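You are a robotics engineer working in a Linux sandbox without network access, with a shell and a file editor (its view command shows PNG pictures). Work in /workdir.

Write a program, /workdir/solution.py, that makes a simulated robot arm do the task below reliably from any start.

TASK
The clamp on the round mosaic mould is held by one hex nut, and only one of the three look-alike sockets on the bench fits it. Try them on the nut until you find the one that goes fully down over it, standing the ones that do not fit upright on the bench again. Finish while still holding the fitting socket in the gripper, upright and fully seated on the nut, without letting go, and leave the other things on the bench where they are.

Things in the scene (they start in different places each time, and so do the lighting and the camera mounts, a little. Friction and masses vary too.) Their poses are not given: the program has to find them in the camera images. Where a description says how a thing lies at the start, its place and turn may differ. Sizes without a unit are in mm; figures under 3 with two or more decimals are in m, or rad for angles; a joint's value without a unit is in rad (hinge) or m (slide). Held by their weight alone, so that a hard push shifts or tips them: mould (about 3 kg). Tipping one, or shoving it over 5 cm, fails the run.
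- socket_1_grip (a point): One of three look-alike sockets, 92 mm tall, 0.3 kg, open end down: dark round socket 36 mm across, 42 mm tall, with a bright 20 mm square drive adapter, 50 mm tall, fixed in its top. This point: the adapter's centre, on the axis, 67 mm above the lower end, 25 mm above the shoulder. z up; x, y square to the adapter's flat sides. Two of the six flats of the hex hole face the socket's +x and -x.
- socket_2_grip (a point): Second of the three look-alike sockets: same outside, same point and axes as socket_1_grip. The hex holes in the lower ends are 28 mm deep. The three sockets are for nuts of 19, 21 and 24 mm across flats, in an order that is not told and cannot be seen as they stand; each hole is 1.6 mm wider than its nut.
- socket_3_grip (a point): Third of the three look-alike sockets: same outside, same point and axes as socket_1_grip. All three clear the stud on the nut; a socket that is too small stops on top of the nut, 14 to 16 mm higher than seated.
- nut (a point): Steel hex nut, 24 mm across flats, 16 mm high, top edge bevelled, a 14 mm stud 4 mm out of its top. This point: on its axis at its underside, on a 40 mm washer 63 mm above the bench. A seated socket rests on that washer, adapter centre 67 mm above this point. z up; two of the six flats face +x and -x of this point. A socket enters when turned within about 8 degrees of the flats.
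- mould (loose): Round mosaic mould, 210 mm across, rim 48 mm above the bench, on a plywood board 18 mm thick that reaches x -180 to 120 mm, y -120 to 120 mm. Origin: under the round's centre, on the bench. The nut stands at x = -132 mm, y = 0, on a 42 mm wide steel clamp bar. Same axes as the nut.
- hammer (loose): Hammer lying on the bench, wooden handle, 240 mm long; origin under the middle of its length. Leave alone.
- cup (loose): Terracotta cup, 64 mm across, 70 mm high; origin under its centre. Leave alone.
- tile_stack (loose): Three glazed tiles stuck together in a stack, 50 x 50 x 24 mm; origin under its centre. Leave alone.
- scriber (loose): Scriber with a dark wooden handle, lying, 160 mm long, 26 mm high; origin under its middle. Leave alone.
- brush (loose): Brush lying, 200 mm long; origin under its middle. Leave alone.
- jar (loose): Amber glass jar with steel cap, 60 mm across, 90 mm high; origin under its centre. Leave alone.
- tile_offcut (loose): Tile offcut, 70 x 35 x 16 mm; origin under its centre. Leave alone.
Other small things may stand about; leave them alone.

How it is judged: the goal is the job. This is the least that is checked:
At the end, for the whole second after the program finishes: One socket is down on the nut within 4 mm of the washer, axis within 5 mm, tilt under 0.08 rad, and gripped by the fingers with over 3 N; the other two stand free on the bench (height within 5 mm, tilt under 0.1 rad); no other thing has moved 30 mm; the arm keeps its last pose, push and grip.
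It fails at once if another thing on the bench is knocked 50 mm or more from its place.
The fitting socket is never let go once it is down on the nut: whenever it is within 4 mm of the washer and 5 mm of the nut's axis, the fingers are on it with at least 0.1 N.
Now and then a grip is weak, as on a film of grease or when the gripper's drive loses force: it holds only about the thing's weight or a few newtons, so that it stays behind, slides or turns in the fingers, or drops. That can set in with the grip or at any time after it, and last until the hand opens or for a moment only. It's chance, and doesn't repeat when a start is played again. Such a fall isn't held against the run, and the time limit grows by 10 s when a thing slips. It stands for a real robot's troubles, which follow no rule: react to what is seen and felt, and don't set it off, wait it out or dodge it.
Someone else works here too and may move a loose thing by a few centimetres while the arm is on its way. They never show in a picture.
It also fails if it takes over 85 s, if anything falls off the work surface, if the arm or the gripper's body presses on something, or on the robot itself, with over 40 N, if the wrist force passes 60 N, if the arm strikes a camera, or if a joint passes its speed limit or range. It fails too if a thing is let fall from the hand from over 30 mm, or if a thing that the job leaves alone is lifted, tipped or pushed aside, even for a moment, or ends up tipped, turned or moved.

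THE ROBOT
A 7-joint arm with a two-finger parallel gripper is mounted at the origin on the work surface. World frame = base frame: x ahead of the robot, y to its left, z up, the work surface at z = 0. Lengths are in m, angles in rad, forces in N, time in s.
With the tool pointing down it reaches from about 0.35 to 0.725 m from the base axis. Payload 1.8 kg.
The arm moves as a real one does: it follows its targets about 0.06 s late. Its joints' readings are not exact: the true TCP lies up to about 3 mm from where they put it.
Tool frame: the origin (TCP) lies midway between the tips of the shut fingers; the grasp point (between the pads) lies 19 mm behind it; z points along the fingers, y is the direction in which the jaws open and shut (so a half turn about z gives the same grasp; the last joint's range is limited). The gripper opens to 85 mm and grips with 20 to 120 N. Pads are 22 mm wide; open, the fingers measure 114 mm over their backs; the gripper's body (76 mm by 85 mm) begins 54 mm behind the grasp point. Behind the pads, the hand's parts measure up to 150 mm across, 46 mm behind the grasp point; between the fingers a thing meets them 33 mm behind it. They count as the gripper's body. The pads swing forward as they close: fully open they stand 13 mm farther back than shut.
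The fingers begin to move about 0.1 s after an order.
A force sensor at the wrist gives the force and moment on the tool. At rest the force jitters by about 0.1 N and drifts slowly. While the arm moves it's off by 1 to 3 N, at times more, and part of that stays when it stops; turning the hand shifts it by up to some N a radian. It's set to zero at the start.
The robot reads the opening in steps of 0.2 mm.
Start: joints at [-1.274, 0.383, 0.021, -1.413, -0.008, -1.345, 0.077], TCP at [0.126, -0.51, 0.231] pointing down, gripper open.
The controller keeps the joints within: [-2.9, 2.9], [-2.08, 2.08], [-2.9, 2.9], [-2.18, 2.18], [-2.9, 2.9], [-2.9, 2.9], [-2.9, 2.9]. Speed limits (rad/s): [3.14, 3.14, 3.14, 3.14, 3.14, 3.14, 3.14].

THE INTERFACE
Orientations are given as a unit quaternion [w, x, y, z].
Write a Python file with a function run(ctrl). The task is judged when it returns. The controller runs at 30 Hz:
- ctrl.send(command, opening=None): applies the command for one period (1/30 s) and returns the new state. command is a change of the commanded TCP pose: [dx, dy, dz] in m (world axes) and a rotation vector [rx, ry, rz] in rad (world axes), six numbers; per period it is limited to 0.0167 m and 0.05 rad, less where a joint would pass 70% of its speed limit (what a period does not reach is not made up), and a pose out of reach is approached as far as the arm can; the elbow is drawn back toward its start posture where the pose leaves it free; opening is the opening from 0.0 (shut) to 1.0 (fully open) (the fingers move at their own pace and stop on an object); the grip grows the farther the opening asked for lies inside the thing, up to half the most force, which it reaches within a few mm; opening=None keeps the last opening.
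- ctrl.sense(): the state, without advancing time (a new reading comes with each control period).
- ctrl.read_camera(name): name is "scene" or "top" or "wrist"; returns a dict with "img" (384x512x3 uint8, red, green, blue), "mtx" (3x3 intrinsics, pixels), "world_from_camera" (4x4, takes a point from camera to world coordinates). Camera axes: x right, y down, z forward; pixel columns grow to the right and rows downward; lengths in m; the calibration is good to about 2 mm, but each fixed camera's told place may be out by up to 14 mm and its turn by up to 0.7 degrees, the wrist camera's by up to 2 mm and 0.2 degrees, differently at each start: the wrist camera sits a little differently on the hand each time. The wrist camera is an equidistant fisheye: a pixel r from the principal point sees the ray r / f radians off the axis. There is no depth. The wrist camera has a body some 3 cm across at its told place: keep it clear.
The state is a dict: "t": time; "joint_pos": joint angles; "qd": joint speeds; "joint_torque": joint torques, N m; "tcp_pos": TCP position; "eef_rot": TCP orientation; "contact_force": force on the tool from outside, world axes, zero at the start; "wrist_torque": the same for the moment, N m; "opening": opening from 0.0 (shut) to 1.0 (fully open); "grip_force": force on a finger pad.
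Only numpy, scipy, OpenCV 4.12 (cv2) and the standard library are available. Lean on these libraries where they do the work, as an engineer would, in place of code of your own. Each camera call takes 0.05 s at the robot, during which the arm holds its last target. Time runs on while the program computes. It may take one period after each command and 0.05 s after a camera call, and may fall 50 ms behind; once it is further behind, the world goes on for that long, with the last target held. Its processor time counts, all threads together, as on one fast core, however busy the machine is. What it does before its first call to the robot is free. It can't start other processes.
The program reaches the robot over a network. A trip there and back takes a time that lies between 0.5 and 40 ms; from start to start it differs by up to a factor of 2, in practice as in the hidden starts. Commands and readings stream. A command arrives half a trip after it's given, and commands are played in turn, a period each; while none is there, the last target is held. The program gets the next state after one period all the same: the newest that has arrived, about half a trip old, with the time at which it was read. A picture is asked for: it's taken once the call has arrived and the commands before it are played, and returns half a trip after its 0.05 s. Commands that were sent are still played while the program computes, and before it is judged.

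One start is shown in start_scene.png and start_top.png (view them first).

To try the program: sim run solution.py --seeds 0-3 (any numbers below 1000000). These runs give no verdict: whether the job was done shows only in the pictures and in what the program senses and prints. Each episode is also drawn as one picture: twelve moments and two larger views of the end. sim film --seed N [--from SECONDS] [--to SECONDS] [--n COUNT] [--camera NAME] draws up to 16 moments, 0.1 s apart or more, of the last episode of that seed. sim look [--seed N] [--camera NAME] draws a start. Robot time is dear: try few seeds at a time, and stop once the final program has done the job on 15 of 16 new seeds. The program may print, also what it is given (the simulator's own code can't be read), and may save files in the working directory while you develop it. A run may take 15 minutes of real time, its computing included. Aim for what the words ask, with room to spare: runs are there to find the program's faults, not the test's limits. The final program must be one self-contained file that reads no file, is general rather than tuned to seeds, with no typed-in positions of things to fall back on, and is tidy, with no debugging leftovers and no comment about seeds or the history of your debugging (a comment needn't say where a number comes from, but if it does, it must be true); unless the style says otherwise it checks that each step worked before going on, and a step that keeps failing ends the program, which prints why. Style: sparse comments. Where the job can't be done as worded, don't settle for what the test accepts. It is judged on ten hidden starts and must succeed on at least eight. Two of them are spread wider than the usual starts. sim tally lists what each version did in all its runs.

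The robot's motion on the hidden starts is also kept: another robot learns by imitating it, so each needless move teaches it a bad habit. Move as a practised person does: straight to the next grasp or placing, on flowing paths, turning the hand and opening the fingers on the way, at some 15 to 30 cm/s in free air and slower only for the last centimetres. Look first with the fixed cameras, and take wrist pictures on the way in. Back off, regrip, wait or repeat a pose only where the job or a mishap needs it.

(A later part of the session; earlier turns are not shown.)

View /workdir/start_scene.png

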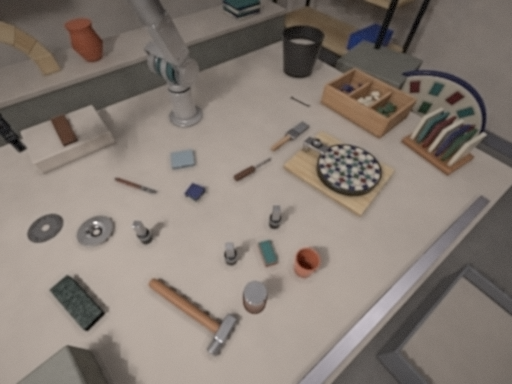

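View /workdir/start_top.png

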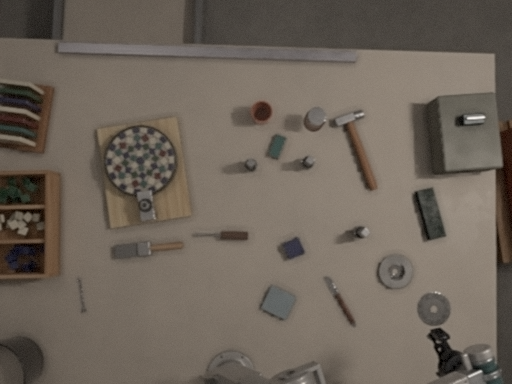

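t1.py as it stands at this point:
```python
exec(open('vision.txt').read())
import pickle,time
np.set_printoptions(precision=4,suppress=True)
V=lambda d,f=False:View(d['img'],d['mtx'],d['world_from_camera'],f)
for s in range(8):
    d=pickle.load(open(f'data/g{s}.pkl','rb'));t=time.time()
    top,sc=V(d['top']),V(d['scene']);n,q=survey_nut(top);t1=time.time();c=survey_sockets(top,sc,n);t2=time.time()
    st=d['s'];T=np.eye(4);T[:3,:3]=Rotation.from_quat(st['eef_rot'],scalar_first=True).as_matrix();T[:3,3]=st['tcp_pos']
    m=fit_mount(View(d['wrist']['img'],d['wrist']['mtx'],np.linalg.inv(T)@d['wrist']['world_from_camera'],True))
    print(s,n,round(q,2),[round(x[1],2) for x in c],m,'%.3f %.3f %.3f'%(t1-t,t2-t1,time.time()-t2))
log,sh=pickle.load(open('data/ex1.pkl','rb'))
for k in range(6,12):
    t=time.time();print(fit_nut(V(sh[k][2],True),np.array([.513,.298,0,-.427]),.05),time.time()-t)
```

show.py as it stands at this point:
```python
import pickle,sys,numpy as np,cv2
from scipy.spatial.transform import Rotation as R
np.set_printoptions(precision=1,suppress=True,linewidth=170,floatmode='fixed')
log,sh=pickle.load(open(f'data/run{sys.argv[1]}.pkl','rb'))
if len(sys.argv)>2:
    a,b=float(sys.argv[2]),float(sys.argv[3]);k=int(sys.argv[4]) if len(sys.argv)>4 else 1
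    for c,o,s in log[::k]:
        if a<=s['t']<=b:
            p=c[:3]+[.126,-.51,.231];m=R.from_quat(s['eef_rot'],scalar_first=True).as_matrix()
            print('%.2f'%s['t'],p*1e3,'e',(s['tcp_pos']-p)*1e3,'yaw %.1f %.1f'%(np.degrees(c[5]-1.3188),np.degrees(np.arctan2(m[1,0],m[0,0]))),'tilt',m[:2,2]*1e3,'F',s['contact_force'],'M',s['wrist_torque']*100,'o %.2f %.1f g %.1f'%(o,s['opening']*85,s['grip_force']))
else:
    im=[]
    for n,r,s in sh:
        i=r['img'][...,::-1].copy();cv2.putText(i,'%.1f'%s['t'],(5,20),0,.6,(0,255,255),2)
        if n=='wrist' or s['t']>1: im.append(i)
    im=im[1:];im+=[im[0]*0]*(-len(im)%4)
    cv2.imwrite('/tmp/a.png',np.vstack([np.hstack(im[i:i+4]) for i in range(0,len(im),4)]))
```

```bash
cd /workdir; python show.py 1 4.2 7 3; echo; python show.py 1 7.7 18.5 3; echo; python show.py 1 25 34 4
```

```bash
cd /workdir; cat > t4.py <<'E'
exec(open('vision.txt').read())
import pickle,sys
log,sh=pickle.load(open('data/run1.pkl','rb'))
def frame(s):
    T=np.eye(4);T[:3,:3]=Rotation.from_quat(np.roll(s["eef_rot"],-1)).as_matrix()*[1,-1,-1];T[:3,3]=s['tcp_pos'];return T
w=sh[0][1];M=np.linalg.inv(frame(sh[0][2]))@w['world_from_camera']
e,q=fit_mount(View(w['img'],w['mtx'],M,True));print(e,q);M[:3,3]-=e
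ims=[]
for n,w,s in sh:
    if s['grip_force']>5 and len(ims)<8:
        v=View(w['img'],w['mtx'],M,True)
        m=np.vstack([circle(.018,0,24),circle(.018,.042,24),polygon(.02,4,.092,4),polygon(.02,4,.042,4)])[:,:3]+[0,0,-.047]
        im=cv2.resize((255*(v.rgb[180:340,160:256,::-1]/255)**.7).astype(np.uint8),None,fx=4,fy=4,interpolation=cv2.INTER_CUBIC)
        if len(ims)%2:
          for p in (v.project(m)-[159.5,179.5])*4-.5: cv2.circle(im,tuple(np.round(p).astype(int)),1,(0,255,0),-1)
        ims.append(im)
cv2.imwrite('/tmp/a.png',np.vstack([np.hstack(ims[:4]),np.hstack(ims[4:])]))
E
python t4.py
```

View /tmp/a.png

```text
4.28 [563.5 -15.0  85.5] e [3.9 6.2 7.0] yaw -12.0 -12.2 tilt [9.5 4.7] F [2.4 3.4 0.3] M [ 5.8 -5.3  3.3] o 0.50 42.6 g 0.0
4.38 [563.5 -15.0  75.9] e [1.1 3.2 6.4] yaw -12.0 -12.3 tilt [1.9 0.9] F [1.6 2.6 1.0] M [ 1.6 -0.3  4.5] o 0.50 42.6 g 0.0
4.47 [563.5 -15.0  66.4] e [0.0 0.5 5.8] yaw -12.0 -12.6 tilt [-0.6  0.3] F [1.2 2.8 0.3] M [ 1.1 -2.4  3.1] o 0.50 42.6 g 0.0
4.58 [563.5 -15.0  58.1] e [-0.3 -1.5  4.8] yaw -12.0 -12.8 tilt [-0.7  0.2] F [1.9 2.7 0.5] M [ 1.0 -0.5  5.2] o 0.50 42.6 g 0.0
4.67 [563.5 -15.0  52.0] e [-0.4 -1.6  3.3] yaw -12.0 -12.8 tilt [-0.8 -0.2] F [ 1.1  1.9 -0.4] M [ 1.2 -1.0  5.4] o 0.50 42.6 g 0.0
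4.78 [563.5 -15.0  48.4] e [-0.4 -0.1  1.8] yaw -12.0 -12.6 tilt [-0.8  0.3] F [1.2 2.8 0.2] M [ 0.8 -1.4  6.3] o 0.50 42.6 g 0.0
4.88 [563.5 -15.0  47.1] e [-0.3  0.8  0.7] yaw -12.0 -12.5 tilt [-0.4  0.3] F [1.3 2.9 0.2] M [2.2 0.1 3.6] o 0.50 42.6 g 0.0
4.97 [563.5 -15.0  47.0] e [-0.5  1.1  0.2] yaw -12.0 -12.5 tilt [-0.6  0.1] F [1.1 2.5 0.3] M [ 2.0 -1.0  4.4] o 0.10 42.6 g 0.0
5.08 [563.5 -15.0  47.0] e [-1.1  0.9 -0.1] yaw -12.0 -12.5 tilt [-1.5 -0.2] F [1.1 2.9 0.2] M [ 2.3 -1.1  3.8] o 0.10 40.0 g 0.0
5.17 [563.5 -15.0  47.0] e [-1.7  0.6 -0.4] yaw -12.0 -12.5 tilt [-2.6 -0.3] F [1.1 2.7 0.2] M [ 2.5 -1.2  5.0] o 0.10 25.5 g 0.0
5.28 [563.5 -15.0  47.0] e [-1.5  0.5 -0.4] yaw -12.0 -12.8 tilt [-1.7  0.0] F [1.7 3.0 1.2] M [8.9 1.5 5.6] o 0.10 19.3 g 62.0
5.38 [563.5 -15.0  47.0] e [-1.5  0.5 -0.4] yaw -12.0 -12.8 tilt [-1.9  0.3] F [1.0 2.8 0.5] M [8.5 3.0 5.4] o 0.10 19.3 g 62.0
5.47 [563.5 -15.0  47.0] e [-1.5  0.5 -0.4] yaw -12.0 -12.8 tilt [-2.4  0.5] F [0.8 3.0 0.1] M [6.9 0.9 4.6] o 0.10 19.3 g 62.0
5.58 [563.5 -15.0  47.0] e [-1.4  0.5 -0.4] yaw -12.0 -12.7 tilt [-2.5  0.6] F [0.4 2.8 0.1] M [ 8.0 13.1  4.7] o 0.10 19.3 g 61.9
5.74 [563.5 -15.0  47.1] e [-1.2  0.5 -0.5] yaw -12.0 -12.3 tilt [-2.2  0.2] F [ 0.5  3.0 -1.2] M [ 3.6 10.4  5.1] o 0.10 19.3 g 61.6
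5.84 [563.5 -15.0  49.5] e [-0.9  0.6 -2.6] yaw -12.0 -12.3 tilt [-1.5  0.8] F [ 1.5  2.6 -3.3] M [ 1.1 -0.2  5.3] o 0.10 19.3 g 61.4
5.94 [563.5 -15.0  57.7] e [-1.2  0.7 -8.7] yaw -12.0 -12.5 tilt [-4.9  1.5] F [ 0.9  2.8 -4.7] M [ 0.1 -1.2  4.9] o 0.10 19.3 g 61.4
6.04 [563.5 -15.0  73.1] e [ -1.9   0.4 -12.8] yaw -12.0 -12.5 tilt [-7.6  0.9] F [ 1.1  2.2 -3.7] M [2.0 0.3 4.6] o 0.10 19.3 g 61.4
6.14 [563.5 -15.0  94.3] e [ -1.2  -0.1 -14.9] yaw -12.0 -12.5 tilt [-5.5  0.5] F [ 1.5  3.4 -3.4] M [ 2.1 -1.7  4.8] o 0.10 19.3 g 61.4
6.24 [563.5 -15.0 117.7] e [ -0.8  -0.2 -15.3] yaw -12.0 -12.5 tilt [-4.2  0.3] F [ 0.9  3.5 -2.5] M [ 1.5 -0.8  6.3] o 0.10 19.3 g 61.4
6.34 [563.5 -14.9 138.9] e [ -0.4  -0.3 -13.2] yaw -12.0 -12.5 tilt [-2.9  0.3] F [ 0.2  2.9 -3.3] M [ 3.7 -0.8  4.5] o 0.10 19.3 g 61.4
6.44 [562.5 -12.9 154.3] e [ 0.7 -2.4 -9.2] yaw -11.8 -12.5 tilt [-1.3 -0.6] F [ 1.8  2.9 -2.3] M [ 0.8 -0.1  5.9] o 0.10 19.3 g 61.4
6.54 [559.3  -5.7 162.5] e [ 3.1 -8.2 -4.9] yaw -11.0 -12.1 tilt [ 2.1 -5.2] F [ 1.2  2.0 -2.1] M [-13.5  -2.1   6.4] o 0.10 19.3 g 61.3
6.64 [552.9   8.4 164.9] e [  5.5 -13.6   0.1] yaw -9.5 -11.4 tilt [ 3.8 -4.4] F [ 0.9  1.6 -2.0] M [-6.0  1.0  4.4] o 0.10 19.3 g 61.3
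6.74 [543.7  28.8 165.0] e [  7.1 -19.2   1.8] yaw -7.4 -9.7 tilt [ 4.6 -7.8] F [ 1.3 -0.0 -2.1] M [-15.2  -2.4   6.2] o 0.10 19.3 g 61.3
6.84 [532.6  53.3 165.0] e [  6.0 -17.2   1.2] yaw -4.8 -7.2 tilt [-2.1 -0.5] F [ 0.7  3.5 -5.1] M [1.6 2.2 4.9] o 0.10 19.3 g 61.4
6.94 [521.2  78.6 165.0] e [  6.7 -11.1   1.1] yaw -2.1 -4.1 tilt [-0.4  6.3] F [ 0.3  4.1 -2.9] M [ 5.9 -1.7  4.2] o 0.10 19.3 g 61.4

7.74 [435.3 268.7 165.0] e [-1.0 -0.8  1.4] yaw 18.1 16.9 tilt [-3.5 13.8] F [-0.2  5.5 -1.6] M [32.4  4.9  5.7] o 0.10 19.3 g 61.3
7.90 [431.2 278.0 165.0] e [-3.1  3.2  1.5] yaw 19.1 18.7 tilt [-0.9  8.4] F [ 0.4  6.0 -3.5] M [29.9 -0.8  7.4] o 0.10 19.3 g 61.3
8.00 [432.9 280.5 165.0] e [-3.1 -1.4  1.5] yaw 19.5 18.9 tilt [ 1.0 -4.4] F [ 0.2  3.6 -2.0] M [-6.6  1.6  5.8] o 0.10 19.3 g 61.3
8.10 [442.0 278.0 162.9] e [-8.1  4.0  2.5] yaw 19.5 19.3 tilt [-0.9 -0.2] F [-0.4  4.7 -2.2] M [ 4.7 -0.4  7.8] o 0.10 19.3 g 61.4
8.20 [454.1 274.3 154.7] e [-8.8  5.7  6.0] yaw 19.5 19.3 tilt [-0.2  2.5] F [ 0.1  6.1 -2.9] M [9.5 5.0 7.1] o 0.10 19.3 g 61.4
8.30 [463.3 271.4 143.9] e [-3.4  0.6  6.3] yaw 19.5 18.9 tilt [ 3.3 -1.4] F [ 0.1  4.8 -2.0] M [-1.8 -5.2  6.2] o 0.10 19.3 g 61.3
8.40 [466.6 270.4 137.8] e [ 2.1 -7.3  2.4] yaw 19.5 18.3 tilt [ 2.6 -8.2] F [ 1.9  2.9 -4.0] M [-5.3 -9.7  5.3] o 0.10 19.3 g 61.3
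8.50 [466.8 270.3 137.0] e [ 2.5 -7.6  0.0] yaw 19.5 18.2 tilt [-0.9 -7.5] F [ 1.3  3.3 -3.4] M [-3.0 -4.0  6.9] o 0.10 19.3 g 61.3
8.60 [466.8 270.3 137.0] e [-0.9  0.1 -0.0] yaw 19.5 19.0 tilt [-3.0 -0.4] F [ 0.2  4.9 -3.2] M [-6.8 -2.5  8.9] o 0.10 19.3 g 61.3
8.70 [466.8 270.3 137.0] e [-2.8  7.4  0.4] yaw 19.5 19.3 tilt [-1.1  9.9] F [ 0.1  5.8 -3.1] M [20.8  3.8  6.5] o 0.10 19.3 g 61.4
8.80 [466.8 270.3 137.0] e [-1.0  2.8  0.4] yaw 19.5 19.4 tilt [ 2.1 -0.1] F [ 0.7  3.6 -3.3] M [-1.7 -0.9  7.5] o 0.10 19.3 g 61.4
8.90 [466.8 270.3 137.0] e [ 0.5 -1.0  0.4] yaw 19.5 18.7 tilt [-0.4  1.0] F [ 0.0  4.3 -3.3] M [8.1 5.4 6.8] o 0.10 19.3 g 61.3
9.06 [466.8 270.3 136.7] e [ 0.3 -2.1  0.6] yaw 19.5 18.7 tilt [-1.0 -2.4] F [ 0.6  3.2 -3.4] M [-4.4  2.6  6.8] o 0.10 19.3 g 61.3
9.16 [466.8 270.3 135.8] e [-1.1  1.7  0.7] yaw 19.5 18.9 tilt [-1.8  2.6] F [ 0.3  4.5 -2.8] M [7.6 5.1 7.1] o 0.10 19.3 g 61.3
9.26 [466.8 270.3 134.9] e [-1.9  3.5  0.9] yaw 19.5 19.2 tilt [-0.7  2.2] F [ 0.4  4.8 -2.3] M [6.6 2.1 7.1] o 0.10 19.3 g 61.4
9.36 [466.8 270.3 134.0] e [-1.0  2.6  1.0] yaw 19.5 19.2 tilt [0.7 0.8] F [ 0.3  3.9 -3.0] M [ 3.3 -0.4  5.7] o 0.10 19.3 g 61.4
9.46 [466.8 270.3 133.1] e [0.1 0.7 1.2] yaw 19.5 18.9 tilt [1.2 0.5] F [ 0.4  4.2 -3.5] M [ 3.8 -0.2  6.3] o 0.10 19.3 g 61.3
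9.56 [466.8 270.3 132.2] e [ 0.9 -0.9  1.3] yaw 19.5 18.8 tilt [ 1.0 -0.7] F [ 0.9  4.2 -2.6] M [-1.3 -1.1  6.6] o 0.10 19.3 g 61.3
9.66 [466.8 270.3 131.3] e [ 1.3 -1.7  1.4] yaw 19.5 18.7 tilt [ 1.0 -1.2] F [ 0.3  3.6 -2.8] M [-1.3 -2.2 10.0] o 0.10 19.3 g 61.3
9.76 [466.8 270.3 130.4] e [ 0.7 -0.3  1.5] yaw 19.5 18.8 tilt [0.2 1.0] F [ 0.3  4.1 -2.7] M [4.0 1.7 7.1] o 0.10 19.3 g 61.3
9.86 [466.8 270.3 129.5] e [0.6 0.8 1.7] yaw 19.5 18.9 tilt [1.5 1.0] F [ 0.4  4.1 -2.8] M [ 2.2 -0.4  5.8] o 0.10 19.3 g 61.3
9.96 [466.8 270.3 128.6] e [0.4 1.6 1.7] yaw 19.5 19.0 tilt [1.8 1.9] F [ 0.3  4.2 -2.8] M [ 3.6 -0.3  6.8] o 0.10 19.3 g 61.3
10.06 [466.8 270.3 127.7] e [-0.2  1.6  1.4] yaw 19.5 19.0 tilt [1.0 1.1] F [ 0.6  4.2 -2.9] M [4.1 1.6 7.1] o 0.10 19.3 g 61.3
10.16 [466.8 270.3 126.8] e [-0.3  1.2  1.1] yaw 19.5 19.0 tilt [0.6 0.4] F [ 0.5  3.8 -2.7] M [ 0.9 -1.0  6.4] o 0.10 19.3 g 61.3
10.26 [466.8 270.3 125.9] e [-0.3  0.8  1.0] yaw 19.5 19.0 tilt [0.5 0.1] F [ 0.8  4.1 -2.9] M [2.9 0.9 5.8] o 0.10 19.3 g 61.3
10.36 [466.8 270.3 125.0] e [-0.3  0.5  0.9] yaw 19.5 18.9 tilt [0.2 0.0] F [ 0.6  4.1 -2.9] M [2.5 0.4 6.2] o 0.10 19.3 g 61.3
10.46 [466.8 270.3 124.1] e [-0.1  0.5  1.4] yaw 19.5 18.9 tilt [0.8 0.2] F [-0.1  4.2  0.2] M [ 0.7 15.3  6.2] o 0.10 19.3 g 61.5
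10.56 [466.8 270.3 123.2] e [-0.1  0.6  2.2] yaw 19.5 18.8 tilt [ 2.0 -0.9] F [-1.0  3.4  3.5] M [-15.8  35.8   5.2] o 0.10 19.3 g 62.1
10.66 [466.8 270.3 122.3] e [0.3 0.8 3.0] yaw 19.5 18.5 tilt [ 3.7 -0.7] F [-1.5  3.5  8.4] M [-22.0  53.5   4.9] o 0.10 19.3 g 62.6
10.76 [466.8 270.3 122.3] e [0.3 0.8 2.9] yaw 19.5 18.5 tilt [ 4.0 -0.3] F [-2.0  3.4  9.4] M [-22.4  58.5   5.4] o 0.10 19.3 g 62.8
10.86 [466.8 270.3 122.3] e [0.3 0.8 2.9] yaw 19.5 18.5 tilt [ 4.3 -0.2] F [-1.3  3.7  9.9] M [-16.6  52.1   2.7] o 0.10 19.3 g 62.8
10.96 [466.8 270.3 122.3] e [0.3 0.8 2.9] yaw 19.5 18.6 tilt [ 4.7 -0.2] F [-1.0  4.2 10.5] M [-12.3  48.4   4.8] o 0.10 19.3 g 62.8
11.06 [466.8 270.3 122.3] e [0.2 0.8 2.9] yaw 19.5 18.6 tilt [ 4.9 -0.2] F [-1.0  4.1 10.8] M [-8.5 42.2  4.7] o 0.10 19.3 g 62.8
11.16 [466.8 270.3 122.3] e [0.2 0.7 2.9] yaw 19.5 18.6 tilt [ 5.2 -0.2] F [-0.7  4.4 11.1] M [-2.5 38.7  6.0] o 0.10 19.3 g 62.8
11.26 [466.8 270.3 122.3] e [0.1 0.7 2.9] yaw 19.5 18.6 tilt [ 5.5 -0.2] F [-0.5  4.6 12.0] M [ 1.2 34.0  6.1] o 0.10 19.3 g 62.9
11.36 [466.8 270.3 122.3] e [0.1 0.7 2.9] yaw 19.5 18.6 tilt [ 5.8 -0.3] F [-0.3  4.7 12.6] M [ 6.6 28.4  5.8] o 0.10 19.3 g 63.0
11.52 [466.8 270.3 122.3] e [0.1 0.7 2.9] yaw 19.7 18.7 tilt [ 5.9 -0.2] F [-0.3  4.5 12.4] M [ 6.3 30.0  4.4] o 0.10 19.3 g 63.1
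11.62 [466.8 270.3 122.3] e [0.1 0.8 2.9] yaw 20.4 19.0 tilt [ 5.9 -0.1] F [-0.9  4.6 12.1] M [ 3.3 31.4  4.5] o 0.10 19.3 g 63.1
11.72 [466.8 270.3 122.3] e [0.1 0.8 2.9] yaw 22.1 20.2 tilt [ 5.7 -0.0] F [-0.7  4.0 12.5] M [ 2.9 34.6  5.4] o 0.10 19.3 g 63.2
11.82 [466.8 270.3 122.3] e [0.1 0.9 2.8] yaw 24.5 22.2 tilt [ 5.5 -0.4] F [-1.8  4.2 13.7] M [-12.5  57.1   3.5] o 0.10 19.3 g 63.4
11.92 [466.8 270.3 122.3] e [0.5 1.1 2.8] yaw 27.4 24.8 tilt [ 5.5 -0.5] F [-2.9  4.0 15.5] M [-25.4  77.2   3.4] o 0.10 19.3 g 63.5
12.02 [466.8 270.3 122.3] e [1.0 1.4 2.8] yaw 30.2 27.6 tilt [ 5.9 -0.4] F [-2.4  3.3 16.7] M [-27.4  86.6   3.1] o 0.10 19.3 g 63.7
12.12 [466.8 270.3 122.3] e [1.3 1.7 2.9] yaw 33.1 30.5 tilt [ 6.1 -0.0] F [-3.1  4.0 16.0] M [-30.3  87.6   3.8] o 0.10 19.3 g 63.8
12.22 [466.8 270.3 122.3] e [1.2 1.9 2.9] yaw 35.9 33.3 tilt [5.7 0.3] F [-3.3  3.9 17.1] M [-30.5  93.6   2.4] o 0.10 19.3 g 63.9
12.32 [466.8 270.3 122.3] e [1.0 1.9 2.9] yaw 38.8 36.2 tilt [5.4 0.5] F [-4.0  3.5 16.7] M [-34.1  96.7   2.4] o 0.10 19.3 g 64.0
12.42 [466.8 270.3 122.3] e [0.9 1.9 2.9] yaw 41.6 39.0 tilt [5.2 0.5] F [-4.6  3.2 17.6] M [-36.7 103.4   3.4] o 0.10 19.3 g 64.0
12.52 [466.8 270.3 122.3] e [0.8 1.9 2.8] yaw 44.5 41.9 tilt [5.0 0.5] F [-5.0  4.0 18.1] M [-39.5 107.3   1.6] o 0.10 19.3 g 64.0
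12.62 [466.8 270.3 122.3] e [0.7 1.9 2.8] yaw 46.9 44.5 tilt [4.6 0.5] F [-4.5  3.8 17.6] M [-41.3 106.1   1.4] o 0.10 19.3 g 64.0
12.72 [466.8 270.3 122.3] e [0.7 1.9 2.8] yaw 48.6 46.7 tilt [4.5 0.4] F [-5.4  3.4 17.8] M [-42.3 107.7   2.8] o 0.10 19.3 g 64.0
12.82 [466.8 270.3 122.3] e [0.6 1.9 2.8] yaw 49.3 47.9 tilt [4.4 0.5] F [-5.0  3.7 17.3] M [-43.6 109.7   2.9] o 0.10 19.3 g 64.0
12.92 [466.8 270.3 122.3] e [0.6 1.9 2.8] yaw 49.5 48.5 tilt [4.4 0.5] F [-5.1  3.8 17.5] M [-38.1 107.8   0.6] o 0.10 19.3 g 64.0
13.02 [466.8 270.3 122.3] e [0.6 1.8 2.8] yaw 49.5 48.5 tilt [4.6 0.7] F [-4.2  4.2 16.5] M [-24.5  88.0   1.1] o 0.10 19.3 g 63.9
13.12 [466.8 270.3 122.3] e [0.5 1.7 2.9] yaw 49.5 48.6 tilt [5.0 0.8] F [-3.0  5.1 15.7] M [-8.0 64.3  2.2] o 0.10 19.3 g 63.9
13.22 [466.8 270.3 122.3] e [0.4 1.7 2.9] yaw 49.5 48.6 tilt [5.5 0.8] F [-2.0  5.3 15.0] M [ 6.4 42.8  2.4] o 0.10 19.3 g 63.8
13.32 [466.8 270.3 122.3] e [0.3 1.7 2.9] yaw 49.5 48.6 tilt [6.0 1.0] F [-1.9  6.0 14.3] M [11.9 30.8  4.6] o 0.10 19.3 g 63.8
13.42 [466.8 270.3 122.3] e [0.3 1.6 2.9] yaw 49.5 48.6 tilt [6.4 1.2] F [-1.5  6.0 13.0] M [17.6 21.3  4.5] o 0.10 19.3 g 63.7
13.52 [466.8 270.3 122.0] e [0.3 1.6 3.2] yaw 49.5 48.6 tilt [6.8 1.5] F [-1.6  6.2 13.2] M [16.9 22.3  5.3] o 0.10 19.3 g 63.6
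13.62 [466.8 270.3 122.0] e [0.3 1.6 3.2] yaw 49.5 48.6 tilt [6.8 1.5] F [-1.4  6.0 12.7] M [16.7 23.0  4.2] o 0.10 19.3 g 63.6
13.72 [466.8 270.3 122.0] e [0.3 1.6 3.2] yaw 49.5 48.6 tilt [6.8 1.6] F [-1.8  5.8 12.7] M [16.4 22.0  5.1] o 0.10 19.3 g 63.6
13.82 [466.8 270.3 122.0] e [0.3 1.6 3.2] yaw 49.5 48.6 tilt [6.8 1.6] F [-1.4  6.1 12.8] M [16.5 23.4  6.6] o 0.10 19.3 g 63.6
13.92 [466.8 270.3 122.0] e [0.3 1.6 3.2] yaw 49.5 48.6 tilt [6.9 1.6] F [-1.5  6.2 13.0] M [16.5 22.3  4.7] o 0.10 19.3 g 63.6
14.07 [466.8 270.3 122.7] e [0.3 1.6 2.5] yaw 49.5 48.6 tilt [6.8 1.7] F [-1.3  6.2 12.4] M [16.6 21.2  4.2] o 0.10 19.3 g 63.6
14.18 [466.8 270.3 128.7] e [ 0.3  1.6 -3.3] yaw 49.5 48.6 tilt [5.7 1.7] F [-0.5  5.5  4.5] M [7.1 3.3 6.6] o 0.10 19.3 g 62.6
14.28 [466.8 270.3 141.1] e [ -3.3   0.1 -13.1] yaw 49.5 48.5 tilt [-9.7 -1.5] F [-2.4  4.6 -6.0] M [  3.8 -24.4  10.5] o 0.10 19.3 g 61.1
14.38 [467.1 269.3 154.7] e [ -2.1  -0.9 -12.7] yaw 49.3 48.4 tilt [-7.7 -4.6] F [-1.0  4.8 -2.0] M [ 1.1 -1.1  7.4] o 0.10 19.3 g 61.3
14.47 [468.9 264.0 163.1] e [-2.6  3.7 -8.4] yaw 48.1 48.1 tilt [-4.7 -1.8] F [-0.9  6.2 -2.8] M [ 7.4 -2.1  7.8] o 0.10 19.3 g 61.3
14.57 [473.0 252.1 165.0] e [-6.4 12.8 -3.4] yaw 45.6 46.6 tilt [-7.6  7.4] F [-2.0  8.1 -2.4] M [30.6 12.6  7.1] o 0.10 19.3 g 61.4
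14.68 [479.3 233.3 165.0] e [-5.7 15.0 -0.9] yaw 41.5 43.5 tilt [-3.0  1.8] F [-0.1  6.1 -3.1] M [13.1  5.6  8.9] o 0.10 19.3 g 61.4
14.78 [487.4 209.4 165.0] e [-3.0 14.5  1.2] yaw 36.4 38.8 tilt [ 4.5 -1.6] F [ 1.2  4.8 -3.2] M [ 1.6 -1.3  9.1] o 0.10 19.3 g 61.3
14.88 [496.2 183.6 165.0] e [-3.5 14.9  1.3] yaw 30.8 33.2 tilt [ 3.0 -0.2] F [ 0.3  4.1 -2.3] M [5.9 0.9 8.4] o 0.10 19.3 g 61.3
14.97 [504.9 157.8 165.0] e [-3.7 13.4  2.2] yaw 25.2 27.7 tilt [ 5.1 -2.0] F [ 0.6  4.1 -2.7] M [ 2.4 -3.3  7.1] o 0.10 19.3 g 61.3
15.07 [513.7 132.0 165.0] e [-6.0 12.2  2.0] yaw 19.7 22.0 tilt [ 1.1 -3.0] F [ 0.8  3.9 -2.6] M [ 2.6 -0.1  6.2] o 0.10 19.3 g 61.3
15.18 [522.4 106.2 165.0] e [-7.0 12.3  1.9] yaw 14.1 16.5 tilt [-1.1 -2.7] F [ 0.4  3.9 -3.8] M [ 3.1 -1.9  7.8] o 0.10 19.3 g 61.3
15.28 [531.2  80.3 165.0] e [-7.1 12.6  2.1] yaw 8.5 10.9 tilt [-0.9 -2.6] F [ 0.2  4.9 -3.5] M [ 3.5 -0.7  7.4] o 0.10 19.3 g 61.3
15.38 [539.9  54.5 165.0] e [-7.2 12.9  2.1] yaw 3.0 5.4 tilt [-1.1 -2.1] F [ 2.2  2.3 -3.8] M [ 4.3 -0.9  5.7] o 0.10 19.3 g 61.3
15.47 [548.4  29.6 165.0] e [-7.0 12.1  2.1] yaw -2.4 -0.2 tilt [-1.3 -2.6] F [ 1.0  2.6 -2.4] M [ 1.4 -2.4  5.8] o 0.10 19.3 g 61.3
15.57 [555.4   8.8 165.0] e [-6.1  7.8  2.0] yaw -6.9 -5.4 tilt [-1.0 -2.4] F [ 0.2  3.2 -3.2] M [ 1.2 -0.3  4.3] o 0.10 19.3 g 61.3
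15.68 [560.3  -5.5 164.6] e [-3.8 -1.4  2.8] yaw -10.0 -9.3 tilt [  2.1 -12.7] F [ 0.5  1.1 -3.0] M [-26.4  -1.2   5.3] o 0.10 19.3 g 61.3
15.78 [562.8 -12.8 160.4] e [-1.9 -1.6  4.9] yaw -11.5 -11.8 tilt [ 3.7 -2.9] F [ 2.0  2.4 -3.4] M [-4.7 -8.2  4.8] o 0.10 19.3 g 61.3
15.88 [563.5 -14.9 149.4] e [-1.3 -1.7  9.5] yaw -12.0 -12.7 tilt [-0.6 -0.4] F [-0.2  2.1 -2.4] M [-2.0 12.2  3.3] o 0.10 19.3 g 61.3
15.97 [563.5 -15.0 131.4] e [ 3.1 -1.9 14.1] yaw -12.0 -12.8 tilt [10.5 -1.3] F [ 2.3  1.6 -1.6] M [ -3.2 -10.7   4.9] o 0.10 19.3 g 61.3
16.07 [563.5 -15.0 109.0] e [ 1.1  1.0 15.6] yaw -12.0 -12.7 tilt [3.0 2.1] F [ 0.4  2.0 -3.9] M [4.8 0.3 3.3] o 0.10 19.3 g 61.3
16.18 [563.5 -15.0  86.6] e [ 1.2  2.8 14.8] yaw -12.0 -12.6 tilt [2.5 1.4] F [ 0.2  4.0 -2.8] M [ 4.0 -1.6  6.4] o 0.10 19.3 g 61.4
16.27 [563.5 -15.0  68.6] e [ 0.9  3.9 11.5] yaw -12.0 -12.5 tilt [1.1 2.6] F [ 1.4  4.0 -3.9] M [ 8.1 -0.7  6.3] o 0.10 19.3 g 61.3
16.38 [563.5 -15.0  57.6] e [0.6 3.1 7.1] yaw -12.0 -12.5 tilt [0.1 1.1] F [ 1.1  2.6 -3.2] M [ 0.7 -0.1  4.9] o 0.10 19.3 g 61.3
16.48 [563.5 -15.0  53.4] e [0.4 2.6 3.0] yaw -12.0 -12.5 tilt [0.1 1.6] F [ 0.7  2.9 -4.2] M [1.5 0.7 5.6] o 0.10 19.3 g 61.3
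16.57 [563.5 -15.0  52.5] e [0.3 1.4 1.7] yaw -12.0 -12.5 tilt [0.6 0.2] F [ 1.2  3.0 -3.1] M [1.2 1.2 4.4] o 0.10 19.3 g 61.3
16.68 [563.5 -15.0  51.0] e [0.4 0.6 2.0] yaw -12.0 -12.5 tilt [ 1.5 -0.2] F [ 0.9  2.7 -2.8] M [3.4 0.4 4.4] o 0.10 19.3 g 61.3
16.77 [563.5 -15.0  49.5] e [0.1 0.3 1.7] yaw -12.0 -12.6 tilt [ 0.9 -0.0] F [ 1.2  2.6 -3.0] M [1.6 0.7 5.3] o 0.10 19.3 g 61.3
16.88 [563.5 -15.0  48.0] e [-0.1  0.2  1.5] yaw -12.0 -12.6 tilt [0.5 0.1] F [ 1.0  2.8 -3.1] M [2.2 0.5 7.9] o 0.10 19.3 g 61.3
16.98 [563.5 -15.0  46.5] e [-0.2  0.2  1.3] yaw -12.0 -12.6 tilt [0.3 0.0] F [ 1.0  2.6 -2.9] M [2.0 0.7 4.7] o 0.10 19.3 g 61.3
17.07 [563.5 -15.0  45.0] e [-0.0  0.1  1.7] yaw -12.0 -12.6 tilt [ 0.7 -0.1] F [ 0.7  2.7 -0.0] M [10.5 12.5  5.2] o 0.10 19.3 g 61.6
17.18 [563.5 -15.0  44.5] e [0.2 0.2 2.2] yaw -12.0 -12.3 tilt [ 1.2 -1.6] F [-0.8  3.5  6.7] M [21.0 49.3  5.8] o 0.50 19.3 g 62.4
17.27 [563.5 -15.0  44.5] e [ 1.4 -0.1  0.8] yaw -12.0 -12.0 tilt [ 4.9 -2.1] F [ 1.0  2.1 -0.9] M [-2.0 -1.6  3.6] o 0.50 26.3 g 0.0
17.38 [563.5 -15.0  44.5] e [ 1.7 -0.6  0.4] yaw -12.0 -12.2 tilt [ 5.7 -2.6] F [ 1.2  2.0 -0.5] M [-2.7 -2.6  6.4] o 0.50 41.1 g 0.0
17.48 [563.5 -15.0  44.5] e [ 0.8 -0.5 -0.2] yaw -12.0 -12.4 tilt [ 2.9 -1.4] F [1.2 2.7 0.1] M [-0.6 -0.2  5.6] o 0.50 42.6 g 0.0
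17.57 [563.5 -15.0  44.5] e [ 0.2 -0.4 -0.6] yaw -12.0 -12.5 tilt [ 0.8 -0.7] F [ 0.9  2.7 -0.1] M [ 1.1 -0.1  6.3] o 0.50 42.6 g 0.0
17.68 [563.5 -15.0  45.0] e [-0.2 -0.1 -1.5] yaw -12.0 -12.5 tilt [-0.8 -0.3] F [0.8 2.7 0.0] M [ 2.9 -0.4  6.0] o 0.50 42.6 g 0.0
17.77 [563.5 -15.0  49.6] e [-1.1  0.2 -5.4] yaw -12.0 -12.6 tilt [-3.8  0.1] F [ 1.2  2.9 -0.6] M [ 3.0 -1.7  6.0] o 0.50 42.6 g 0.0
17.88 [563.5 -15.0  61.3] e [ -4.1   0.2 -10.5] yaw -12.0 -12.6 tilt [-10.4   0.3] F [ 1.4  2.6 -0.8] M [ 0.4 -0.7  4.7] o 0.50 42.6 g 0.0
17.98 [563.5 -15.0  79.4] e [ -4.6  -0.2 -13.1] yaw -12.0 -12.6 tilt [-11.8  -0.5] F [ 1.1  2.7 -0.3] M [ 2.0 -1.0  3.9] o 0.50 42.6 g 0.0
18.07 [563.5 -15.0 100.1] e [ -3.0  -0.1 -13.5] yaw -12.0 -12.6 tilt [-6.8 -0.3] F [2.0 3.8 0.8] M [ 3.7 -1.0  4.0] o 0.50 42.6 g 0.0
18.18 [563.5 -15.4 118.2] e [ -2.4   0.2 -11.1] yaw -12.0 -12.6 tilt [-4.8 -0.5] F [1.3 2.9 0.7] M [ 3.5 -0.8  5.2] o 0.50 42.6 g 0.0
18.27 [563.3 -19.2 129.9] e [-1.9  3.7 -6.8] yaw -12.2 -12.5 tilt [-3.6 -0.4] F [1.6 3.1 0.9] M [ 1.7 -0.1  6.5] o 0.50 42.6 g 0.0
18.38 [562.7 -29.3 134.5] e [-1.2  9.3 -2.8] yaw -12.8 -12.9 tilt [-2.5  2.7] F [1.6 3.3 0.9] M [ 6.4 -2.9  4.5] o 0.50 42.6 g 0.0
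18.48 [561.8 -47.0 135.0] e [-0.3 13.1 -0.7] yaw -13.8 -13.6 tilt [-1.9  1.5] F [1.1 3.3 1.0] M [ 5.7 -2.3  5.6] o 0.50 42.6 g 0.0

25.12 [442.2 261.1 165.0] e [-2.9 -5.3  1.4] yaw 19.7 18.6 tilt [ 0.7 -5.2] F [ 0.9  3.9 -2.5] M [ 2.8 -2.2  7.5] o 0.10 19.3 g 62.7
25.25 [454.3 265.6 160.9] e [-5.0 -4.8  3.9] yaw 20.3 19.2 tilt [ 1.5 -3.3] F [ 0.3  3.9 -2.1] M [2.2 0.7 6.2] o 0.10 19.3 g 62.7
25.38 [465.0 269.1 147.3] e [-3.6 -0.5  6.5] yaw 20.9 20.2 tilt [0.8 0.7] F [ 0.1  4.6 -3.0] M [ 2.6 -1.5  7.3] o 0.10 19.3 g 62.7
25.52 [466.8 269.7 137.8] e [-0.5  1.6  3.0] yaw 21.0 20.4 tilt [-2.9  2.3] F [ 0.1  4.3 -5.3] M [ 4.7 -0.3  7.3] o 0.10 19.3 g 62.7
25.65 [466.8 269.7 137.0] e [2.7 0.6 1.7] yaw 21.0 20.4 tilt [5.1 2.4] F [ 0.6  4.2 -3.5] M [ 3.3 -2.8  7.4] o 0.10 19.3 g 62.7
25.78 [466.8 269.7 137.0] e [1.8 0.7 1.4] yaw 21.0 20.3 tilt [4.4 2.9] F [ 0.3  4.3 -3.3] M [1.4 1.2 6.1] o 0.10 19.3 g 62.7
25.92 [466.8 269.7 137.0] e [-0.0  1.0  0.8] yaw 21.0 20.5 tilt [1.4 0.3] F [ 0.6  4.1 -3.3] M [ 0.8 -1.4  5.4] o 0.10 19.3 g 62.7
26.05 [466.8 269.7 137.0] e [-1.2  1.1  0.2] yaw 21.0 20.6 tilt [-0.6 -0.5] F [ 1.0  4.0 -3.2] M [2.7 0.3 7.4] o 0.10 19.3 g 62.7
26.25 [466.8 269.7 136.1] e [-1.8  0.6  0.3] yaw 21.0 20.5 tilt [-2.3 -1.7] F [ 0.7  4.0 -3.6] M [3.6 1.0 7.4] o 0.10 19.3 g 62.7
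26.38 [466.8 269.7 134.9] e [-1.2  0.1  0.4] yaw 21.0 20.5 tilt [-1.6 -1.7] F [ 0.3  4.2 -3.2] M [ 1.7 -1.0  6.1] o 0.10 19.3 g 62.7
26.52 [466.8 269.7 133.7] e [-0.9  0.1  0.4] yaw 21.0 20.4 tilt [-1.3 -0.9] F [ 0.7  4.2 -3.3] M [ 3.0 -0.4  7.4] o 0.10 19.3 g 62.7
26.65 [466.8 269.7 132.5] e [-0.7  0.0  0.5] yaw 21.0 20.4 tilt [-0.8 -0.7] F [ 0.4  4.0 -2.9] M [ 2.9 -1.8  7.1] o 0.10 19.3 g 62.7
26.78 [466.8 269.7 131.3] e [-0.5  0.1  0.6] yaw 21.0 20.4 tilt [-0.5 -0.3] F [ 0.4  4.3 -3.2] M [3.4 0.6 7.1] o 0.10 19.3 g 62.7
26.92 [466.8 269.7 130.1] e [-0.3  0.2  0.8] yaw 21.0 20.4 tilt [-0.1 -0.1] F [ 0.3  4.2 -3.0] M [ 2.3 -1.3  6.1] o 0.10 19.3 g 62.7
27.05 [466.8 269.7 128.9] e [-0.1  0.4  0.9] yaw 21.0 20.4 tilt [0.3 0.2] F [ 0.3  4.4 -2.9] M [ 2.2 -0.7  7.6] o 0.10 19.3 g 62.7
27.18 [466.8 269.7 127.7] e [0.1 0.5 1.1] yaw 21.0 20.4 tilt [0.8 0.6] F [ 0.2  4.0 -3.3] M [ 3.1 -0.8  8.4] o 0.10 19.3 g 62.7
27.32 [466.8 269.7 126.5] e [0.3 0.7 1.3] yaw 21.0 20.4 tilt [1.2 0.8] F [ 0.5  4.0 -3.2] M [2.2 0.9 6.8] o 0.10 19.3 g 62.7
27.45 [466.8 269.7 125.3] e [0.5 0.8 1.5] yaw 21.0 20.4 tilt [1.7 1.2] F [ 0.6  4.3 -3.8] M [ 2.8 -1.3  6.3] o 0.10 19.3 g 62.7
27.58 [466.8 269.7 124.1] e [0.2 0.7 1.2] yaw 21.0 20.4 tilt [1.1 0.8] F [ 0.2  4.3 -3.2] M [3.2 0.6 8.2] o 0.10 19.3 g 62.7
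27.72 [466.8 269.7 122.9] e [0.3 0.1 1.1] yaw 21.0 20.4 tilt [ 1.3 -0.6] F [ 0.6  4.2 -3.0] M [ 0.4 -3.8  5.6] o 0.10 19.3 g 62.7
27.85 [466.8 269.7 121.7] e [ 0.6 -0.2  1.5] yaw 21.0 20.4 tilt [1.7 0.4] F [ 0.2  4.6 -0.2] M [7.0 2.5 6.7] o 0.10 19.3 g 62.8
27.98 [466.8 269.7 120.5] e [ 0.6 -0.1  2.3] yaw 21.0 20.4 tilt [ 2.7 -0.8] F [0.0 4.0 3.8] M [ 0.2 11.6  7.0] o 0.10 19.3 g 63.3
28.12 [466.8 269.7 119.6] e [0.9 0.2 2.8] yaw 21.0 20.5 tilt [ 4.7 -1.5] F [0.2 4.0 6.2] M [-10.7  17.7   6.5] o 0.10 19.3 g 63.8
28.25 [466.8 269.7 119.6] e [ 0.9 -0.0  1.1] yaw 21.0 20.5 tilt [3.0 0.6] F [0.4 4.1 3.6] M [ 4.9 -1.7  6.8] o 0.10 19.3 g 63.5
28.38 [466.8 269.7 119.6] e [ 0.8 -0.0  1.0] yaw 21.0 20.6 tilt [3.3 0.7] F [0.6 3.9 5.4] M [ 7.5 -1.1  7.3] o 0.10 19.3 g 63.8
28.52 [466.8 269.7 119.6] e [0.8 0.0 1.0] yaw 21.0 20.6 tilt [ 4.3 -0.4] F [0.7 3.8 6.6] M [ 1.8 -2.8  6.2] o 0.10 19.3 g 63.8
28.65 [466.8 269.7 119.6] e [ 0.8 -0.0  0.9] yaw 21.0 20.6 tilt [ 4.7 -0.3] F [0.3 4.1 7.1] M [ 4.6 -2.4  6.5] o 0.10 19.3 g 63.9
28.78 [466.8 269.7 119.6] e [ 0.8 -0.0  0.8] yaw 21.0 20.6 tilt [ 5.1 -0.1] F [0.7 4.2 7.2] M [ 5.1 -2.3  6.0] o 0.10 19.3 g 63.9
28.98 [466.8 269.7 119.6] e [ 0.8 -0.0  0.7] yaw 21.3 20.6 tilt [5.4 0.0] F [0.6 4.2 7.5] M [ 6.3 -3.1  7.3] o 0.10 19.3 g 64.0
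29.12 [466.8 269.7 119.6] e [ 0.8 -0.0  0.5] yaw 22.9 21.4 tilt [5.2 0.5] F [1.1 4.4 5.0] M [ 4.2 -8.2 -0.3] o 0.10 19.3 g 63.9
29.25 [466.8 269.7 119.6] e [ 0.9 -0.1  0.2] yaw 26.0 23.7 tilt [3.5 2.2] F [-0.0  4.4  3.2] M [ 2.2 -0.9 -2.5] o 0.10 19.3 g 63.7
29.38 [466.8 269.7 119.6] e [ 0.9 -0.1 -0.2] yaw 29.8 27.3 tilt [2.0 1.7] F [-0.0  4.7  3.4] M [ 2.4 -0.1  1.6] o 0.10 19.3 g 63.6
29.52 [466.8 269.7 119.6] e [ 0.9 -0.0 -0.8] yaw 33.6 31.2 tilt [1.2 0.7] F [0.1 4.7 3.4] M [ 5.9 -1.2  7.2] o 0.10 19.3 g 63.6
29.65 [466.8 269.7 119.6] e [ 1.0  0.0 -1.7] yaw 37.4 35.7 tilt [ 0.7 -0.1] F [0.1 4.6 2.4] M [ 1.2 -4.6  9.9] o 0.10 19.3 g 63.5
29.78 [466.8 269.7 119.6] e [ 0.9 -0.0 -2.7] yaw 41.2 39.5 tilt [-0.3 -0.5] F [ 0.6  5.4 -0.9] M [ 14.3 -31.9  11.1] o 0.10 19.3 g 63.1
29.92 [466.8 269.7 119.6] e [ 0.5 -0.4 -3.8] yaw 45.0 43.3 tilt [-2.3 -1.0] F [ 1.0  4.5 -2.9] M [ 13.2 -35.8   7.1] o 0.10 19.3 g 62.7
30.05 [466.8 269.7 119.6] e [ 0.3 -0.6 -4.4] yaw 48.4 46.9 tilt [-3.5 -1.8] F [ 0.5  5.1 -2.6] M [  8.5 -31.3   7.5] o 0.10 19.3 g 62.7
30.18 [466.8 269.7 119.6] e [ 0.2 -0.7 -4.7] yaw 50.4 49.5 tilt [-4.2 -2.1] F [ 0.1  5.3 -4.0] M [  6.1 -29.4   7.1] o 0.10 19.3 g 62.7
30.32 [466.8 269.7 119.6] e [-0.2 -0.3 -3.3] yaw 51.0 50.4 tilt [-3.3 -0.3] F [ 0.5  5.6 -3.4] M [ 15.7 -28.4  10.1] o 0.10 19.3 g 62.6
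30.45 [466.8 269.7 119.6] e [-0.5 -0.4 -2.0] yaw 51.0 50.6 tilt [-1.8 -1.4] F [ 1.2  5.6 -3.9] M [ 14.2 -40.2   9.2] o 0.10 19.3 g 62.6
30.58 [466.8 269.7 119.6] e [-1.1 -1.1 -1.6] yaw 51.0 50.5 tilt [-2.3 -2.5] F [ 1.4  5.5 -3.3] M [ 12.6 -42.6   5.9] o 0.10 19.3 g 62.6
30.72 [466.8 269.7 119.6] e [-1.2 -1.2 -0.9] yaw 51.0 50.5 tilt [-2.3 -2.7] F [ 0.7  5.2 -3.6] M [  1.0 -29.5   8.1] o 0.10 19.3 g 62.6
30.85 [466.8 269.7 119.6] e [-1.1 -1.1 -0.3] yaw 51.0 50.4 tilt [-2.0 -2.5] F [-0.3  4.1 -3.5] M [-13.6 -15.9   7.2] o 0.10 19.3 g 62.6
30.98 [466.8 269.7 118.4] e [-1.0 -0.8  1.4] yaw 51.0 50.4 tilt [-0.9 -1.9] F [ 0.2  4.0 -3.5] M [-15.0 -14.8   6.6] o 0.10 19.3 g 62.6
31.12 [466.8 269.7 117.2] e [-0.7 -0.5  2.6] yaw 51.0 50.4 tilt [ 1.0 -0.6] F [-0.1  4.1 -3.8] M [-16.2 -13.3   7.2] o 0.10 19.3 g 62.6
31.25 [466.8 269.7 116.0] e [-0.7 -0.5  2.6] yaw 51.0 50.4 tilt [ 0.5 -1.0] F [ 0.0  4.3 -3.0] M [-17.7 -15.4   7.2] o 0.10 19.3 g 62.6
31.38 [466.8 269.7 114.8] e [-0.6 -0.4  2.0] yaw 51.0 50.4 tilt [-0.5 -1.5] F [-0.5  3.3 -2.8] M [-24.5  -7.0   6.3] o 0.10 19.3 g 62.6
31.52 [466.8 269.7 113.6] e [-0.3 -0.1  1.6] yaw 51.0 50.4 tilt [-0.5 -0.8] F [-0.9  3.3 -2.6] M [-34.4   5.4   6.8] o 0.10 19.3 g 62.6
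31.65 [466.8 269.7 112.4] e [0.2 0.4 1.6] yaw 51.0 50.4 tilt [0.6 0.3] F [-1.3  3.4 -2.8] M [-34.5   8.0   6.1] o 0.10 19.3 g 62.6
31.78 [466.8 269.7 111.2] e [0.6 0.8 1.7] yaw 51.0 50.4 tilt [1.6 1.0] F [-1.1  3.5 -2.8] M [-35.6   8.5   6.6] o 0.10 19.3 g 62.6
31.92 [466.8 269.7 110.0] e [0.6 0.9 1.5] yaw 51.0 50.4 tilt [1.7 1.3] F [-0.9  3.7 -3.0] M [-31.2  -0.5   7.9] o 0.10 19.3 g 62.6
32.05 [466.8 269.7 108.8] e [0.5 0.9 1.3] yaw 51.0 50.4 tilt [2.0 1.2] F [-0.3  3.8 -3.0] M [-20.0 -13.7   8.0] o 0.10 19.3 g 62.6
32.18 [466.8 269.7 107.6] e [0.5 0.8 2.2] yaw 51.0 50.4 tilt [2.5 1.3] F [-1.3  3.6  2.8] M [-18.7  14.6   7.6] o 0.10 19.3 g 63.5
32.32 [466.8 269.7 106.4] e [0.7 0.9 3.2] yaw 51.0 50.4 tilt [3.5 1.7] F [-2.9  2.9  8.6] M [-22.4  43.7   7.4] o 0.10 19.3 g 64.2
32.45 [466.8 269.7 106.4] e [0.7 0.9 3.2] yaw 51.0 50.4 tilt [4.1 2.0] F [-2.8  3.2  9.3] M [-20.0  44.6   8.1] o 0.10 19.3 g 64.4
32.58 [466.8 269.7 106.4] e [0.7 0.9 3.2] yaw 51.0 50.5 tilt [4.4 2.0] F [-2.7  3.6 10.1] M [-18.1  39.9   5.9] o 0.10 19.3 g 64.4
32.72 [466.8 269.7 106.4] e [0.7 0.9 3.2] yaw 51.0 50.5 tilt [4.8 2.0] F [-2.3  3.8 10.5] M [-11.3  33.4   6.2] o 0.10 19.3 g 64.5
```

```text
[-0.0027  0.001   0.    ] 0.8360587358474731
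```

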